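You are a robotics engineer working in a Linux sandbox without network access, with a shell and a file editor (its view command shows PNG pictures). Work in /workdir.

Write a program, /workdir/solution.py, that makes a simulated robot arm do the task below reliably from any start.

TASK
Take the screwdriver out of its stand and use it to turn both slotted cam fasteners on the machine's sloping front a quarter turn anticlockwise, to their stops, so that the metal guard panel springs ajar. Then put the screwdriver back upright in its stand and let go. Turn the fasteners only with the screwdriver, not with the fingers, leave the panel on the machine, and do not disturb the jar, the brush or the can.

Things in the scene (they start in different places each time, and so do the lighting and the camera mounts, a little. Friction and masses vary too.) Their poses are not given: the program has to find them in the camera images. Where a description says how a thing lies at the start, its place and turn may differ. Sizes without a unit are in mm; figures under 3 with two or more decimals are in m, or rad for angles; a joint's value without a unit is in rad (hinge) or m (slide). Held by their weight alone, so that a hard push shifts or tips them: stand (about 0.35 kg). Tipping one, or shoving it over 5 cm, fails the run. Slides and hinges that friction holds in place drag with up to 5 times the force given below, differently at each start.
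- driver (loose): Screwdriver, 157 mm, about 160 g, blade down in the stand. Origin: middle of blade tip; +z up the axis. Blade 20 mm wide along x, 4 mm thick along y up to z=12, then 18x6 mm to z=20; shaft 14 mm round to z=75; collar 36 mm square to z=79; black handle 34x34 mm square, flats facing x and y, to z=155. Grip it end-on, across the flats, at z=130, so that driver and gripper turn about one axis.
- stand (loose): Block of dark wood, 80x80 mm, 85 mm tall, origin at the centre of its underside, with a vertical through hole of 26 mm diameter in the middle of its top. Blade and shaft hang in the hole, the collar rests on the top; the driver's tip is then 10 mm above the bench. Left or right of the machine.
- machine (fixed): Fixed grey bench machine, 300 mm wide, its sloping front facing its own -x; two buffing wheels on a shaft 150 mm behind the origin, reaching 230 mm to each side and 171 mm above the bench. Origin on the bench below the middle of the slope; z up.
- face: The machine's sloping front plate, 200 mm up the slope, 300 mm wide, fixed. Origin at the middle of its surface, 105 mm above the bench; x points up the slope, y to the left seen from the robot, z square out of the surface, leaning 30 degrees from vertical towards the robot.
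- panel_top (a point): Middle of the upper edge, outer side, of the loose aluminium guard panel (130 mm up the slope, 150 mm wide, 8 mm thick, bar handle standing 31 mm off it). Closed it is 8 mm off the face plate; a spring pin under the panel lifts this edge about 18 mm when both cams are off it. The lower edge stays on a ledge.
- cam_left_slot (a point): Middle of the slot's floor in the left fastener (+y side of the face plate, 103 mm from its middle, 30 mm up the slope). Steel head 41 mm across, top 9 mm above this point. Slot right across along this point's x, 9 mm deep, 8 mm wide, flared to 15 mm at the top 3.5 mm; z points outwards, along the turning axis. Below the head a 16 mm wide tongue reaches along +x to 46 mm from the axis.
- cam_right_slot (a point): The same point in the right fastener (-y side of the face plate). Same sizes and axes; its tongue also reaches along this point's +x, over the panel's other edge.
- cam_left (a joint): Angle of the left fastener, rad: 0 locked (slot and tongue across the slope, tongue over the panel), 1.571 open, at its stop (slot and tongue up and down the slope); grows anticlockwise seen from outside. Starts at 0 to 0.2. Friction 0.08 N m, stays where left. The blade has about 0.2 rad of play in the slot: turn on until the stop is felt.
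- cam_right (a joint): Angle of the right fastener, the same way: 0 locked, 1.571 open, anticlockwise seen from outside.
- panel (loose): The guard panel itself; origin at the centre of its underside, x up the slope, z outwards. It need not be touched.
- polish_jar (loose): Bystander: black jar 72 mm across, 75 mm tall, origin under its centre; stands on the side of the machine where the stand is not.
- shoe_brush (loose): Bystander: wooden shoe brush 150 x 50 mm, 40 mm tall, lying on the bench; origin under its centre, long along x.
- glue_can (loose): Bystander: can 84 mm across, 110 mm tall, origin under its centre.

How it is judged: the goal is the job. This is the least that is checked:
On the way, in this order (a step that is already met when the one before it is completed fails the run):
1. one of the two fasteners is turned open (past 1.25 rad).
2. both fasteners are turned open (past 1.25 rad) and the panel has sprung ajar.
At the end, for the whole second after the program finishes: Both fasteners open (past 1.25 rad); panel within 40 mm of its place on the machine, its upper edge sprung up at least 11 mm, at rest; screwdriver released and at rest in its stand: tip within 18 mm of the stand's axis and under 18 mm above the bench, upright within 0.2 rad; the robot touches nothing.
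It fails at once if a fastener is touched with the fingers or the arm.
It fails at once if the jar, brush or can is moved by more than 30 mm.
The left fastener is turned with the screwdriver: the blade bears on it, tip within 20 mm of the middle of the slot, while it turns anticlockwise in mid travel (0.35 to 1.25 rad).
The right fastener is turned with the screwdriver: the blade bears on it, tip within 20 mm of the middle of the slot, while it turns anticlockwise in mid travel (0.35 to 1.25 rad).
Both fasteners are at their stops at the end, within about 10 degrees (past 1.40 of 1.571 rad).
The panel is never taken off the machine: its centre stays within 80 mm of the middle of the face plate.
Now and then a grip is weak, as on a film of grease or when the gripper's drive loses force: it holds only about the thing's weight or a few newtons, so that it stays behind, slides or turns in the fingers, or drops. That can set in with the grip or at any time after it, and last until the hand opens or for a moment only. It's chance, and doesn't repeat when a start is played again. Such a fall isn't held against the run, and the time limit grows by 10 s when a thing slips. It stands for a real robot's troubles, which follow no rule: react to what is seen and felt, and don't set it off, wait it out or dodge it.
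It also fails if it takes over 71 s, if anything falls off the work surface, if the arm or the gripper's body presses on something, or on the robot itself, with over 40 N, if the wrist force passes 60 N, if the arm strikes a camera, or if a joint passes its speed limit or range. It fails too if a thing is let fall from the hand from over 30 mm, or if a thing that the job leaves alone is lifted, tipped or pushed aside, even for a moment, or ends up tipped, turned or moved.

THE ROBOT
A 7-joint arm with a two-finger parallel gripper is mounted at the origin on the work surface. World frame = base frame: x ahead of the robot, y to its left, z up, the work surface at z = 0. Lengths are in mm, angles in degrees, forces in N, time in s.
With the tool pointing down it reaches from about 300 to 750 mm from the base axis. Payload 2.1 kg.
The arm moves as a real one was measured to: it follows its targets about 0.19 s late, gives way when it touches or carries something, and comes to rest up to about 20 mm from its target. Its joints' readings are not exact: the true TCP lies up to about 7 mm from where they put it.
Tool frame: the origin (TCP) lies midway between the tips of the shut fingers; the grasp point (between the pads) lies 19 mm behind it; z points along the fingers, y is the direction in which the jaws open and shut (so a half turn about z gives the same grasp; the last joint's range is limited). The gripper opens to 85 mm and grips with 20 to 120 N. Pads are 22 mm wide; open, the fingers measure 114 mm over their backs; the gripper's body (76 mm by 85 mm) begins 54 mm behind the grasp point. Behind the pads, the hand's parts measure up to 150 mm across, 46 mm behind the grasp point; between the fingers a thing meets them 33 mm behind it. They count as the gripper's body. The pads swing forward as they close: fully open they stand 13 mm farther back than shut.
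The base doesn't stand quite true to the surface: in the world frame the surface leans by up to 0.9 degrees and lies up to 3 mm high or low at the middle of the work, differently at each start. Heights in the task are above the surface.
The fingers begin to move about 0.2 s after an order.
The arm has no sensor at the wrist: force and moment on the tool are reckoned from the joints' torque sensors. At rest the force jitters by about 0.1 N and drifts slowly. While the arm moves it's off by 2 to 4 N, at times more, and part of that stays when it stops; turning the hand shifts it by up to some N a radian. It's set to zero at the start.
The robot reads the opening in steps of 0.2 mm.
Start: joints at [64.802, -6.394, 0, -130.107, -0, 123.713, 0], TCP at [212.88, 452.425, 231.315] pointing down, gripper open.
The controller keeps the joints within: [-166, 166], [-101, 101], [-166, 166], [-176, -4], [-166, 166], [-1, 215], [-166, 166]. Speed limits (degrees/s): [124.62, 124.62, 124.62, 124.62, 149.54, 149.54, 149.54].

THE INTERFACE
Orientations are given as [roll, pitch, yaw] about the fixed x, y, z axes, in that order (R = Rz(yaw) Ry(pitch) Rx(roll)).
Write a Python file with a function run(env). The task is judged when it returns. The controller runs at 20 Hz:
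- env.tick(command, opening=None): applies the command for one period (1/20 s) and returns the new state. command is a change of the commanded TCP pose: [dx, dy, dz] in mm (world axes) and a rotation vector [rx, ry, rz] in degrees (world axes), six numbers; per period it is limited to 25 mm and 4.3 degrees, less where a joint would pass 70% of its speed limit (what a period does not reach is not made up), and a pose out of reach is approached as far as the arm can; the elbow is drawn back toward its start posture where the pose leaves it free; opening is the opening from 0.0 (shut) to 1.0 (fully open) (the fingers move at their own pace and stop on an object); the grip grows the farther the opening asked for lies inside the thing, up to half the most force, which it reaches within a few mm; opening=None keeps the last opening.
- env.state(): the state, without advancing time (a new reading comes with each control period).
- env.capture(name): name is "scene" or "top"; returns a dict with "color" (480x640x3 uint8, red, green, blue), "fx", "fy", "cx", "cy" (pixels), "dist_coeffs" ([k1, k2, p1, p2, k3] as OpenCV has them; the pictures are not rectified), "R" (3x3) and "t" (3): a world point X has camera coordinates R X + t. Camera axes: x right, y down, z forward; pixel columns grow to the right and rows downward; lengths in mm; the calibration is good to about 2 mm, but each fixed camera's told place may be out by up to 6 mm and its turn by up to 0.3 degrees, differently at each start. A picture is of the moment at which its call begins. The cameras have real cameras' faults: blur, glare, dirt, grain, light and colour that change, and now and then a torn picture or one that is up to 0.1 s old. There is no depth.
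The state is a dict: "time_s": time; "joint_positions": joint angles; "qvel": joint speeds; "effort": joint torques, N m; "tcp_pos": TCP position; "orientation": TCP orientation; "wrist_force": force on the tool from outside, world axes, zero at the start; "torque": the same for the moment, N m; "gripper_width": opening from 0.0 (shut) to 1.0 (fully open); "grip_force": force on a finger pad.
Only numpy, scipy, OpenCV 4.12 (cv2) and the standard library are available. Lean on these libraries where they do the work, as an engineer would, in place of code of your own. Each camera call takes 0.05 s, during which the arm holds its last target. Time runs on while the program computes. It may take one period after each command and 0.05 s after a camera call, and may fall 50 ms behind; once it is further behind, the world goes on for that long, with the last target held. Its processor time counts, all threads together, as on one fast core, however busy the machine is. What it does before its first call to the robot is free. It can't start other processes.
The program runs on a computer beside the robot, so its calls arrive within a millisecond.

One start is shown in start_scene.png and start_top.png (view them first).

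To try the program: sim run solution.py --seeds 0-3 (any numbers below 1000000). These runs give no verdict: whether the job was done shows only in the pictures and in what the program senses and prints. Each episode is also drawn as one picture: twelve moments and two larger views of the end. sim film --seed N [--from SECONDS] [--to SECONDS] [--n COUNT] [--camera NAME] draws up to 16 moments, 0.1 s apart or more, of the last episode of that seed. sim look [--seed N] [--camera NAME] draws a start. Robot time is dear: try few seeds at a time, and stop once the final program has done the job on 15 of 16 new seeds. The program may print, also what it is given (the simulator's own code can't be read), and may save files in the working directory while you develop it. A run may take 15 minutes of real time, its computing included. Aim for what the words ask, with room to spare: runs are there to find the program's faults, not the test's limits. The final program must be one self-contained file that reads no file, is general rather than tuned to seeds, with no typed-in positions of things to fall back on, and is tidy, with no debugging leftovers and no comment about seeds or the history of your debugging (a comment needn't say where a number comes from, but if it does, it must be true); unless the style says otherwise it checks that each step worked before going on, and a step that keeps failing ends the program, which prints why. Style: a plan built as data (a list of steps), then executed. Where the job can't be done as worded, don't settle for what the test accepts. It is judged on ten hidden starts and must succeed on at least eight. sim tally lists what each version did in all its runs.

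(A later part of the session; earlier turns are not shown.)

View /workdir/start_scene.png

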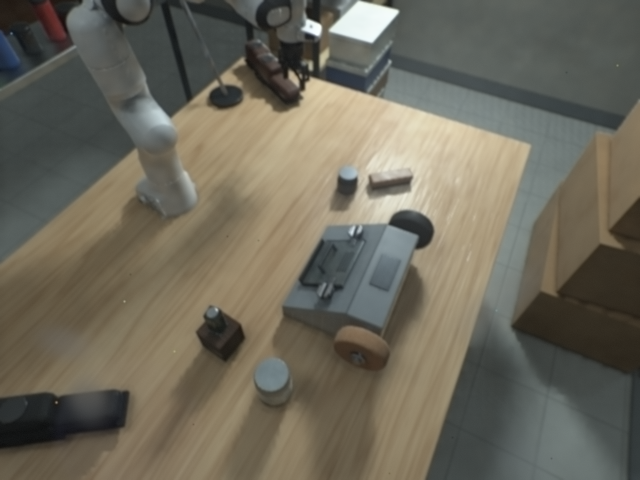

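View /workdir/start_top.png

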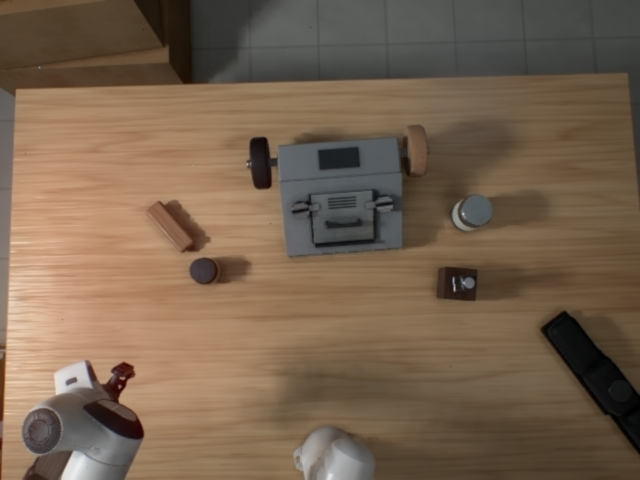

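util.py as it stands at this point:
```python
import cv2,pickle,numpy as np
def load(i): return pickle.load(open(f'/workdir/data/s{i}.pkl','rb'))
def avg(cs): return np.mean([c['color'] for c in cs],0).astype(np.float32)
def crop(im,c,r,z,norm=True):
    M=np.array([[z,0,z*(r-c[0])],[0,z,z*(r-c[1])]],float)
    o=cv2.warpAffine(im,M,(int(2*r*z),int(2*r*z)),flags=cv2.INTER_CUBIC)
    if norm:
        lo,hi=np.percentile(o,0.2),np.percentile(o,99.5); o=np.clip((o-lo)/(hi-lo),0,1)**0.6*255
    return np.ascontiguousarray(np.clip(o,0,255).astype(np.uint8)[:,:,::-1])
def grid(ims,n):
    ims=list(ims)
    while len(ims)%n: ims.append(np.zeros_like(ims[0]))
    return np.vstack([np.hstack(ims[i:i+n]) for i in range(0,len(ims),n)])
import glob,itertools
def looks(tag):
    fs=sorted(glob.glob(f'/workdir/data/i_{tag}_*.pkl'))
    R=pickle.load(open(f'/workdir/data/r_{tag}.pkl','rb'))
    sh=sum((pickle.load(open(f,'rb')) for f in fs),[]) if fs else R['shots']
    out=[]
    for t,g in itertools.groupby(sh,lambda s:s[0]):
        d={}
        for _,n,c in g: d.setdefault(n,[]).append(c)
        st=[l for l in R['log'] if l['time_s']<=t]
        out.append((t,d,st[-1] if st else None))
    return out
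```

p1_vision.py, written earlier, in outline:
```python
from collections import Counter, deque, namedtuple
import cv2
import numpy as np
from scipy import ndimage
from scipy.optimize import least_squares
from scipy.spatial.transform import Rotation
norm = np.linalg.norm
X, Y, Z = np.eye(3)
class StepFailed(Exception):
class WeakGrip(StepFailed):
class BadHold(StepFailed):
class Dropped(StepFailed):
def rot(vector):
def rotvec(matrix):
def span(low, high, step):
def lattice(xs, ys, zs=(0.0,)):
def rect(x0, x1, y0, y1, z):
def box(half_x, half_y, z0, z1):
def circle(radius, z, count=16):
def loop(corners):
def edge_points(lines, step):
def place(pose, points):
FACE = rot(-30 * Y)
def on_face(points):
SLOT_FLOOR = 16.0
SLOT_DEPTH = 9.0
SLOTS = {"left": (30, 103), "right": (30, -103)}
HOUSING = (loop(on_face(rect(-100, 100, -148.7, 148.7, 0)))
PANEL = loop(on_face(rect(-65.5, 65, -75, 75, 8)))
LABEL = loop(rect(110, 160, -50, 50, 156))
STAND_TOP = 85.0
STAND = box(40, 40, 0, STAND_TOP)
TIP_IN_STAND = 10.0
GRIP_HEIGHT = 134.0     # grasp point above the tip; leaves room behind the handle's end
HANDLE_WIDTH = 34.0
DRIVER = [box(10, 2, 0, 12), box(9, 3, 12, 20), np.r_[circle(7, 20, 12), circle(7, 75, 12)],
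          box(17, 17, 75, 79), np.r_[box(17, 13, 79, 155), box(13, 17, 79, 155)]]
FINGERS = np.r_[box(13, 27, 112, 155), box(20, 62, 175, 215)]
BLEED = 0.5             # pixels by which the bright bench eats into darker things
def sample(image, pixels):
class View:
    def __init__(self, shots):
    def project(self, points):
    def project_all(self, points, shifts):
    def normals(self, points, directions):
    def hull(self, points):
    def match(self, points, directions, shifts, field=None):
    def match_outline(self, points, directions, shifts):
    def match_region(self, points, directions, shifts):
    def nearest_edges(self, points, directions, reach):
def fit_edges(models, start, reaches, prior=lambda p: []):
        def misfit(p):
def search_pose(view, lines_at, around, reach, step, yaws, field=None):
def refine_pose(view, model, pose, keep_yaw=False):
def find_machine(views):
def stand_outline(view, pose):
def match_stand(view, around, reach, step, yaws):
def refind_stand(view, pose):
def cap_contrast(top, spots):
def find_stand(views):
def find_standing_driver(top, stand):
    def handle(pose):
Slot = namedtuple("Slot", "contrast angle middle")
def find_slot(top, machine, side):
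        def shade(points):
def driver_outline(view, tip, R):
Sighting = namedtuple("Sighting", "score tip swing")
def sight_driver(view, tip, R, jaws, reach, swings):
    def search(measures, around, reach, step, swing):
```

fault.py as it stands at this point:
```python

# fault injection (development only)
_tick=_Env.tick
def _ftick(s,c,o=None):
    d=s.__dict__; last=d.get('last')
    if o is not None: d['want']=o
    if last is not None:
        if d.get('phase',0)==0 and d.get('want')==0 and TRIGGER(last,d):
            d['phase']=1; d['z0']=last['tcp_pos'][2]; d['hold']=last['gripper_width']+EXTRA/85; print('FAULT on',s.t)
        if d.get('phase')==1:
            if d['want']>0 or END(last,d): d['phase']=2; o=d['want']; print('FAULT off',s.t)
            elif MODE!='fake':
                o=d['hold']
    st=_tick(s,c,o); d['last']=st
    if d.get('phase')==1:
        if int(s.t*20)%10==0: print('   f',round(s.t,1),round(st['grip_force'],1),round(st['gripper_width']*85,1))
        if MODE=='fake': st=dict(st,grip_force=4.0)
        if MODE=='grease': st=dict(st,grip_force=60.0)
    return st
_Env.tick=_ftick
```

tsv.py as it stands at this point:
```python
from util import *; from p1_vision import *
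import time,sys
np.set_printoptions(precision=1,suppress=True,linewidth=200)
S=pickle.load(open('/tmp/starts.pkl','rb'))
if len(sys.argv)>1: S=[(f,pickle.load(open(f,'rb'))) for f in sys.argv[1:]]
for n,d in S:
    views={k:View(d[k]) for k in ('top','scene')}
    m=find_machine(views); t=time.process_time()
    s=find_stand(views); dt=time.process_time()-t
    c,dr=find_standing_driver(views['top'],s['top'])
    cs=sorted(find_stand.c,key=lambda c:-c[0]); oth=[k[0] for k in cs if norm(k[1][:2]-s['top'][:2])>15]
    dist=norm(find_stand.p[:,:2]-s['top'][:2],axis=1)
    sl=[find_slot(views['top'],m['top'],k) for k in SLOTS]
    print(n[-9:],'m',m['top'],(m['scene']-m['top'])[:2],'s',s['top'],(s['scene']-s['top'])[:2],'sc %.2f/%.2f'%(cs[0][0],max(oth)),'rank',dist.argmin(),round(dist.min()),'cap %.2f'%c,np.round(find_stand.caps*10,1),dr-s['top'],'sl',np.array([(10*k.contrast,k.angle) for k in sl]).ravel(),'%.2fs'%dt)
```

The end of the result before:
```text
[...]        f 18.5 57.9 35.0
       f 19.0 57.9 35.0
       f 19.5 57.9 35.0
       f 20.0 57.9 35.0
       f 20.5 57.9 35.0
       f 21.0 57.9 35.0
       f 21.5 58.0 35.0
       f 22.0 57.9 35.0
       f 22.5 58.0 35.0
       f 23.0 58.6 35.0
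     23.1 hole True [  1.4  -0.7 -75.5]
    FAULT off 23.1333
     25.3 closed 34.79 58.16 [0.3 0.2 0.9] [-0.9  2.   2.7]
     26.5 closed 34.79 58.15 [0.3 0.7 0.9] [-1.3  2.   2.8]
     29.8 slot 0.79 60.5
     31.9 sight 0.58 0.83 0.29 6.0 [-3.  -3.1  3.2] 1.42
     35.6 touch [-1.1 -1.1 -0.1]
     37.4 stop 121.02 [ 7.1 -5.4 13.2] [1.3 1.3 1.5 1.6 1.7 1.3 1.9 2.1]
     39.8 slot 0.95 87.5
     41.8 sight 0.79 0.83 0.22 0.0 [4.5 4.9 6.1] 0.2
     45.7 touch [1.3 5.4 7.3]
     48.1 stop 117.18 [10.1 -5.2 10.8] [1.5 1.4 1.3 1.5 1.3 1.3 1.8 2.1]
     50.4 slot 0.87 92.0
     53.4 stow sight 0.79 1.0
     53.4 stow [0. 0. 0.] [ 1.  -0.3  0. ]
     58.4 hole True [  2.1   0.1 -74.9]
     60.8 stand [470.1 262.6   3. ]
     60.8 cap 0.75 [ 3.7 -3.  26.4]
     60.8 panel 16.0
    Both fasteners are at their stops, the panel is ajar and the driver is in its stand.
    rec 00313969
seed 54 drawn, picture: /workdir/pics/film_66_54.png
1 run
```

```bash
cd /workdir; sed -i "s/^                o=d\['hold'\]/                if MODE=='weak': d['hold']+=np.clip(last['grip_force']-NEWTON,-3,6)*0.004\/85\n                o=d['hold']/" fault.py
(cat dev.py fault.py; cat <<'E'
MODE='weak'; EXTRA=0.55; NEWTON=2.0
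def TRIGGER(st,d):
    if abs(st['qvel'][6])>40 and np.linalg.norm(np.array(st['tcp_pos'])-d.get('p',0))<1.5 and st['time_s']>10:
        d['n']=d.get('n',0)+1
        if d['n']>10: d.setdefault('tg',st['time_s'])
    d['p']=np.array(st['tcp_pos'])
    return st['time_s']>d.get('tg',99)+2.4
END=lambda st,d: False
E
) > fC.py; sim run fC.py --seeds 55
```

```text
seed 55: ran (56.07 s, 4.32 s of it while the program computed)
  peaks (forces smoothed over 0.04 s; joint_speed as a share of its limit): {'wrist_N': 18.08, 'joint_speed': 0.56}
  printed:
      0.0 cap 0.81 [ 1.6  1.2 -7.2]
      0.0 survey [602.7  12.   -6.3] [407.3 257.9   2.1] [410.4 257.7  -5.2] [7.5 0.5 8.8 3.5]
      5.2 closed 33.16 60.23 [-0.7  1.   0.8] [-1.8  0.5  0.7]
      8.8 sight 0.76 0.7 0.32 0.0 [  9.5 -11.8   7.8] 4.21
     12.9 touch [-0.5  1.6  0.2]
     15.4 stop 117.97 [-0.3 -9.3 14.4] [0.5 0.4 0.4 0.4 0.2 0.4 0.5 1.1]
    FAULT on 16.225
       f 16.5 12.4 33.9
       f 17.0 0.9 33.9
       f 17.5 0.0 33.9
     17.7 slot 0.81 90.5
    open_fastener farther: the grip is down to 0 N
    check_grip: the grip is still weak
       f 18.0 0.0 33.9
       f 18.5 0.0 33.9
       f 19.0 0.0 33.6
       f 19.5 0.0 33.6
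       f 20.0 0.0 33.6
     20.5 stow sight 0.06 8.0
       f 21.0 0.0 33.4
       f 21.5 0.0 33.4
       f 22.0 0.0 33.2
       f 22.5 0.0 33.2
     22.5 stow sight 0.06 -6.0
       f 23.0 0.0 33.2
       f 23.5 0.0 33.2
       f 24.0 0.0 32.9
       f 24.5 0.0 32.9
     24.7 stow sight 0.07 7.0
       f 25.5 0.0 32.9
       f 26.0 0.0 32.7
       f 26.5 0.0 32.7
     26.9 stow sight 0.06 0.0
       f 27.5 0.0 32.5
       f 28.0 0.0 32.5
    stow_driver: the driver cannot be seen upright in the hand
       f 28.5 0.0 32.5
       f 29.0 0.0 32.2
     29.4 stow sight 0.06 6.0
       f 30.0 0.0 32.2
       f 30.5 0.0 32.2
       f 31.0 0.0 32.0
     31.4 stow sight 0.06 -5.5
       f 32.0 0.0 32.0
       f 32.5 0.0 32.0
       f 33.0 0.0 31.8
       f 33.5 0.0 31.8
     33.6 stow sight 0.07 6.0
       f 34.0 0.0 31.8
       f 34.5 0.0 31.5
       f 35.0 0.0 31.5
       f 35.5 0.0 31.5
     35.7 stow sight 0.06 -1.0
       f 36.5 0.0 31.3
    stow_driver: the driver cannot be seen upright in the hand
       f 37.0 0.0 31.3
       f 37.5 0.0 31.3
       f 38.0 0.0 31.1
     38.1 stow sight 0.06 6.5
       f 39.0 0.0 31.1
       f 39.5 0.0 30.8
       f 40.0 0.0 30.8
     40.1 stow sight 0.06 -5.0
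       f 41.0 0.0 30.8
       f 41.5 0.0 30.6
       f 42.0 0.0 30.6
     42.4 stow sight 0.07 6.0
       f 43.0 0.0 30.6
       f 43.5 0.0 30.4
       f 44.0 0.0 30.4
       f 44.5 0.0 30.4
     44.6 stow sight 0.06 -1.0
       f 45.5 0.0 30.1
    stow_driver: the driver cannot be seen upright in the hand
       f 46.0 0.0 30.1
       f 46.5 0.0 30.1
       f 47.0 0.0 29.9
     47.1 stow sight 0.07 6.0
       f 48.0 0.0 29.9
       f 48.5 0.0 29.7
       f 49.0 0.0 29.7
     49.2 stow sight 0.05 -2.0
       f 50.0 0.0 29.7
       f 50.5 0.0 29.5
       f 51.0 0.0 29.5
     51.4 stow sight 0.07 6.0
       f 52.0 0.0 29.5
       f 52.5 0.0 29.2
       f 53.0 0.0 29.2
       f 53.5 0.0 29.2
     53.6 stow sight 0.06 0.0
       f 54.0 0.0 29.0
       f 54.5 0.0 29.0
    stow_driver: the driver cannot be seen upright in the hand
    Giving up: stow_driver has failed 4 times.
    rec 00174392
seed 55 drawn, picture: /workdir/pics/film_67_55.png
1 run
```

View /workdir/pics/film_67_55.png

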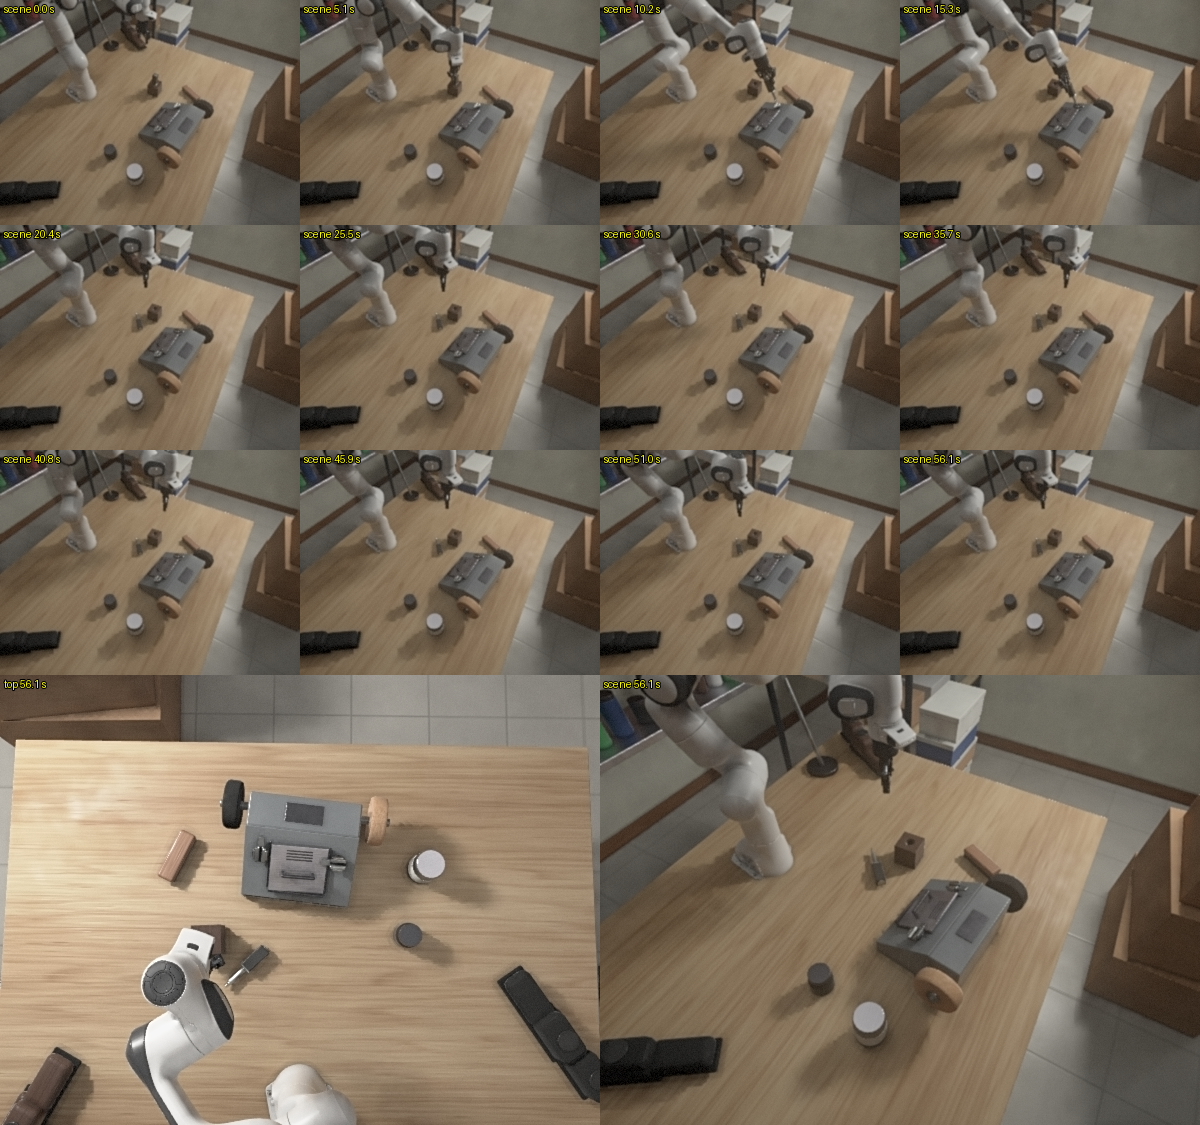

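```bash
cd /workdir; (cat dev.py; cat <<'E'
_take=Job.take_driver
def _ftake(s):
    if getattr(s,'once',0): return _take(s)
    s.once=1; real=s.arm.set_swing
    s.arm.set_swing=lambda v: real(20.0)
    try: _take(s)
    finally: s.arm.set_swing=real; real(0.0)
Job.take_driver=_ftake
E
) > fD.py; sim run fD.py --seeds 56
```

```text
seed 56: stopped at 71.00 s: out of time (71.0 s, 1.64 s of it while the program computed)
  peaks (forces smoothed over 0.04 s; joint_speed as a share of its limit): {'wrist_N': 13.27, 'joint_speed': 0.68}
  printed:
      0.0 cap 0.8 [ 0.4  2.  13.2]
      0.0 survey [549.9 -43.4   5.2] [ 426.1 -335.     5.2] [ 426.1 -330.4   18.4] [7.5 8.  7.1 9.5]
      6.4 closed 33.63 14.89 [ 5.2 -5.4  0.6] [-3.6 -0.9  0.3]
      7.6 closed 33.86 4.21 [ 2.5 -6.2  0.2] [-3.2 -0.1 -0.2]
      8.9 closed 33.16 57.77 [ 1.9 -6.   0.2] [-3.4 -0.4 -0.4]
     12.2 sight 0.43 0.53 0.65 14.0 [-42.2   2.3  16.4] 3.1
     13.5 sight 0.4 0.54 0.59 14.0 [-40.    3.8  16.7] 1.78
     15.3 sight 0.48 0.52 0.62 14.0 [-40.8   0.6  14.3] 3.97
    open_fastener nearer: the driver is not where the hand should hold it
     18.4 stow sight 0.75 19.0
     20.2 stow sight 0.71 0.5
     20.2 stow [ 0.3 -0.   0. ] [-4.2 -8.1  0. ]
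     25.3 hole True [  0.5  -0.8 -76.4]
     28.4 closed 33.16 60.52 [-1.2 -0.2  0.3] [-0.5 -0.9 -1.3]
     32.6 sight 0.7 0.78 0.15 2.0 [-6.9  2.   4.8] 1.35
     37.0 touch [0.5 2.8 2.3]
     39.4 stop 118.91 [20.7  2.9 20.8] [0.5 0.4 0.4 0.3 0.4 0.5 0.7 1.1]
     41.8 slot 0.75 89.0
     44.0 sight 0.41 0.7 0.09 6.0 [-26.4 -32.7  -3.6] 15.9
     45.4 sight 0.4 0.68 0.01 -2.0 [-14.2 -28.3  -0.1] 19.93
     47.0 sight 0.37 0.73 0.08 3.0 [-19.7 -32.3  -2.6] 19.77
    open_fastener farther: the driver is not where the hand should hold it
     51.2 stow sight 0.68 0.0
     51.2 stow [ 0.1 -0.2  0. ] [-0.9 -0.2  0. ]
     56.7 hole True [  0.5  -1.5 -75. ]
     59.2 closed 33.16 60.07 [ 2.6 -1.5  0.2] [-3.5  1.2  1.5]
     63.9 sight 0.4 0.67 0.09 -2.0 [-15.3 -30.2  -1. ] 19.68
     65.3 sight 0.44 0.67 0.08 -1.5 [-16.4 -28.5  -0. ] 19.54
     66.8 sight 0.37 0.73 0.12 4.0 [-20.8 -32.1  -1.7] 20.01
    open_fastener farther: the driver is not where the hand should hold it
    rec 00809457
seed 56 drawn, picture: /workdir/pics/film_68_56.png
1 run
```

```bash
cd /workdir; cat marks.py; python3 marks.py 00809457
```

View /workdir/z.png

```text
import sys; from util import *; from p1_vision import *
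ims=[]
for tag in sys.argv[1:]:
  for name,views,fits,R in pickle.load(open(f'data/r_{tag}.pkl','rb'))['marks']:
    for k,(rgb,M,c) in views.items():
        v=View.__new__(View); v.matrix,v.column=M,c; sc,tip,sw=fits[k]; RR=rot(R[:,1]*sw)@R
        cc=v.project(tip+30*R[:,2]); im=crop(rgb,cc,32,4)
        for P in driver_outline(v,tip,RR)[0][::2]: cv2.circle(im,tuple(((v.project(tip+RR@P)-cc+32)*4).round().astype(int)),1,(0,255,0),-1)
        cv2.putText(im,'%s %.2f'%(tag[:5],sc),(2,14),0,.5,(255,0,0)); ims.append(im)
cv2.imwrite('z.png',grid(ims,5))
```

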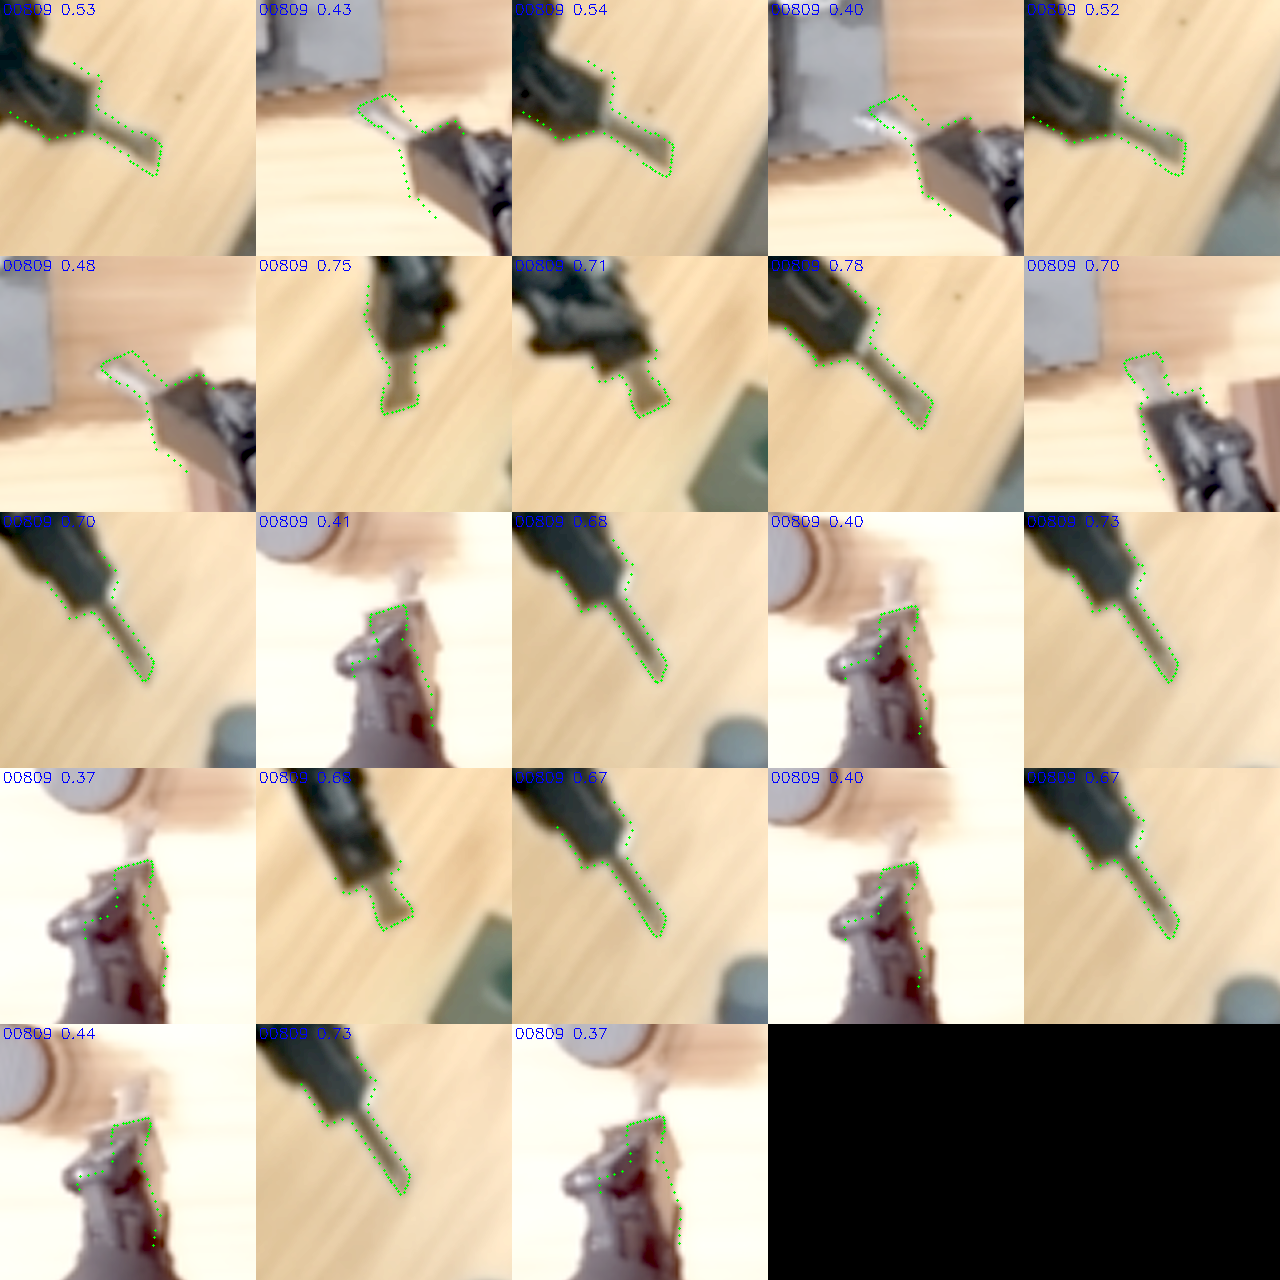

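```bash
cd /workdir; python3 - <<'E'
from util import *; from p1_vision import *
L=looks('00809457'); print([(round(l[0],1),list(l[1])) for l in L])
ims=[np.uint8(View(l[1]['top']).rgb)[:,:,::-1] for l in L if 'top' in l[1]]
print(len(ims))
v=View(L[0][1]['top']); m=find_machine({k:View(x) for k,x in L[0][1].items()})
cv2.imwrite('z.png',grid([ims[0],ims[4],ims[6],ims[8],ims[-1],cv2.cvtColor(np.uint8(clutter_map(v,m['top'])*255),cv2.COLOR_GRAY2BGR)],3))
E
```

View /workdir/z.png

```text
[(0, ['top', 'scene']), (12.2, ['scene', 'top']), (13.5, ['scene', 'top']), (15.3, ['scene', 'top']), (18.4, ['scene']), (20.2, ['scene']), (32.6, ['scene', 'top']), (41.8, ['top']), (44.0, ['scene', 'top']), (45.4, ['scene', 'top']), (47.0, ['scene', 'top']), (51.2, ['scene']), (63.9, ['scene', 'top']), (65.3, ['scene', 'top']), (66.8, ['scene', 'top']), (70.9, ['scene'])]
12
```

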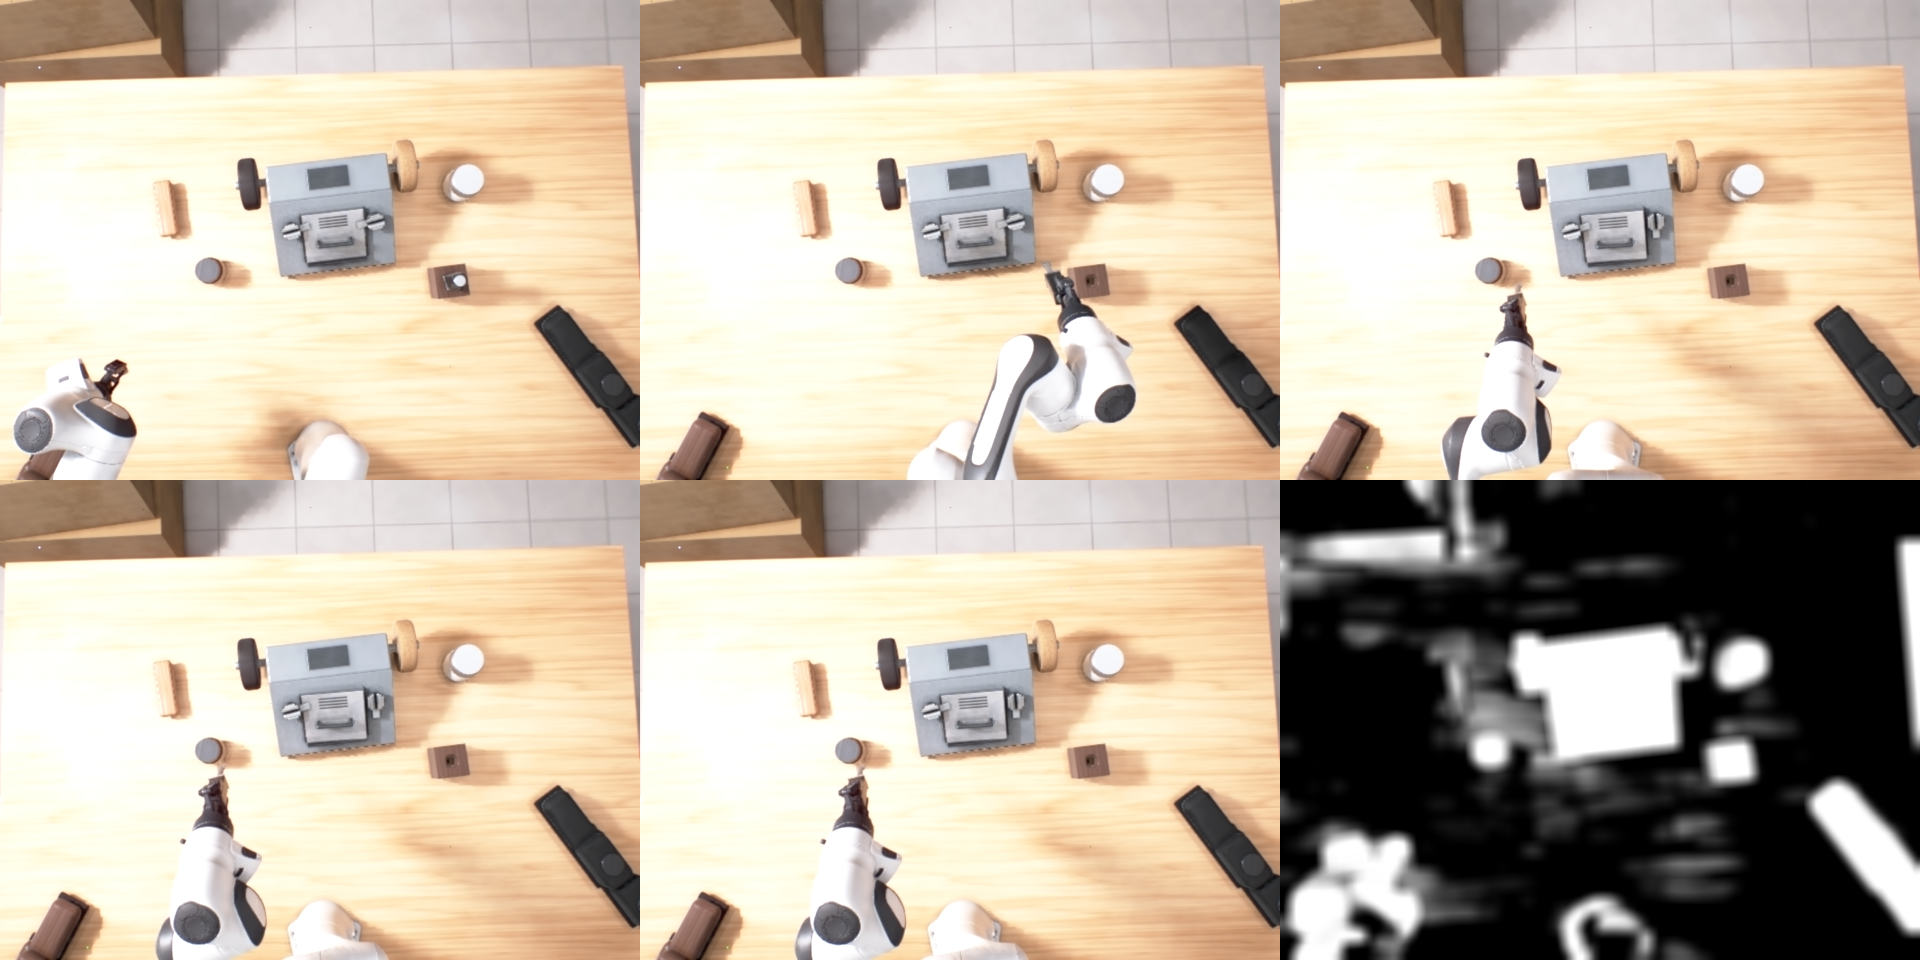

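```bash
cd /workdir; python3 - <<'E'
from util import *; from p1_vision import *
S=pickle.load(open('/tmp/starts.pkl','rb'))+[(f[-12:-4],pickle.load(open(f,'rb'))) for f in glob.glob('data/cap_*.pkl')]
seen=set()
for n,d in S:
    key=round(d['top'][0]['t'][0],3)
    if key in seen: continue
    seen.add(key); row=[]
    for k in ('top','scene'):
        v=View(d[k]); g=lattice(span(300,600,10),np.r_[span(-400,-200,10),span(200,400,10)])
        c=sample(v.rgb,v.project(g)[None])[0]
        row+= [np.median(c,0).round(), round((c[:,0]>245).mean(),2)]
    print(n,*row)
E
```

```text
s0 [201. 166. 133.] 0.02 [154. 133. 105.] 0.0
s1 [87. 75. 55.] 0.0 [122. 111.  83.] 0.0
s2 [110.  88.  61.] 0.0 [129. 116.  84.] 0.0
s3 [188. 158. 123.] 0.04 [143. 124.  97.] 0.0
s4 [151. 126.  95.] 0.0 [143. 125. 100.] 0.0
s5 [155. 142. 122.] 0.0 [129. 112.  87.] 0.0
s6 [116.  92.  70.] 0.0 [145. 121. 101.] 0.0
s7 [193. 160. 118.] 0.0 [124. 101.  81.] 0.0
s8 [35. 24. 15.] 0.0 [173. 148. 121.] 0.04
s9 [245. 217. 172.] 0.5 [136. 104.  79.] 0.0
s10 [217. 178. 140.] 0.08 [137. 119.  91.] 0.0
s11 [236. 212. 170.] 0.38 [121.  98.  74.] 0.0
00213272 [161. 130. 101.] 0.0 [104. 101. 103.] 0.0
00269026 [169. 143. 115.] 0.0 [115. 105.  88.] 0.0
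00628527 [154. 130.  95.] 0.0 [115. 113.  76.] 0.0
01288443 [139. 121.  92.] 0.0 [141. 121.  91.] 0.0
01344875 [177. 149. 112.] 0.0 [106.  96.  74.] 0.0
01702538 [184. 158. 126.] 0.0 [179. 153. 117.] 0.03
01703444 [158. 139. 112.] 0.0 [104.  87.  66.] 0.0
01738540 [137. 113.  84.] 0.0 [147. 126.  96.] 0.0
02250433 [150. 126.  98.] 0.0 [137. 112.  89.] 0.0
02557831 [184. 150. 112.] 0.0 [106.  94.  79.] 0.0
00222792 [140. 114.  82.] 0.0 [106.  87.  66.] 0.0
01125674 [119. 101.  69.] 0.0 [133. 121.  92.] 0.0
00081700 [96. 69. 40.] 0.0 [129. 114.  93.] 0.0
00582664 [34. 27. 16.] 0.0 [113.  96.  74.] 0.0
02834723 [91. 75. 52.] 0.0 [139. 113.  87.] 0.0
00834721 [33. 27. 15.] 0.0 [135. 111.  79.] 0.0
02571663 [125. 106.  80.] 0.0 [122. 104.  79.] 0.0
00308743 [172. 142. 112.] 0.0 [109.  99.  76.] 0.0
00174392 [126. 107.  81.] 0.0 [125. 110.  82.] 0.0
02660770 [130. 108.  81.] 0.0 [139. 116.  91.] 0.0
00313969 [251. 231. 185.] 0.61 [109.  98.  77.] 0.0
01235339 [171. 147. 107.] 0.0 [136. 116.  86.] 0.0
01046826 [198. 171. 134.] 0.01 [124. 115.  91.] 0.0
02984008 [39. 32. 17.] 0.0 [122. 106.  82.] 0.0
02216902 [190. 161. 125.] 0.04 [129. 118.  91.] 0.0
02966116 [53. 45. 27.] 0.0 [129. 115.  92.] 0.0
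02035245 [172. 157. 113.] 0.0 [143. 121. 100.] 0.0
00809457 [255. 239. 203.] 0.68 [134. 119.  98.] 0.0
00002901 [220. 175. 123.] 0.14 [118. 121. 105.] 0.0
00932887 [129. 102.  69.] 0.0 [105. 101.  81.] 0.0
```

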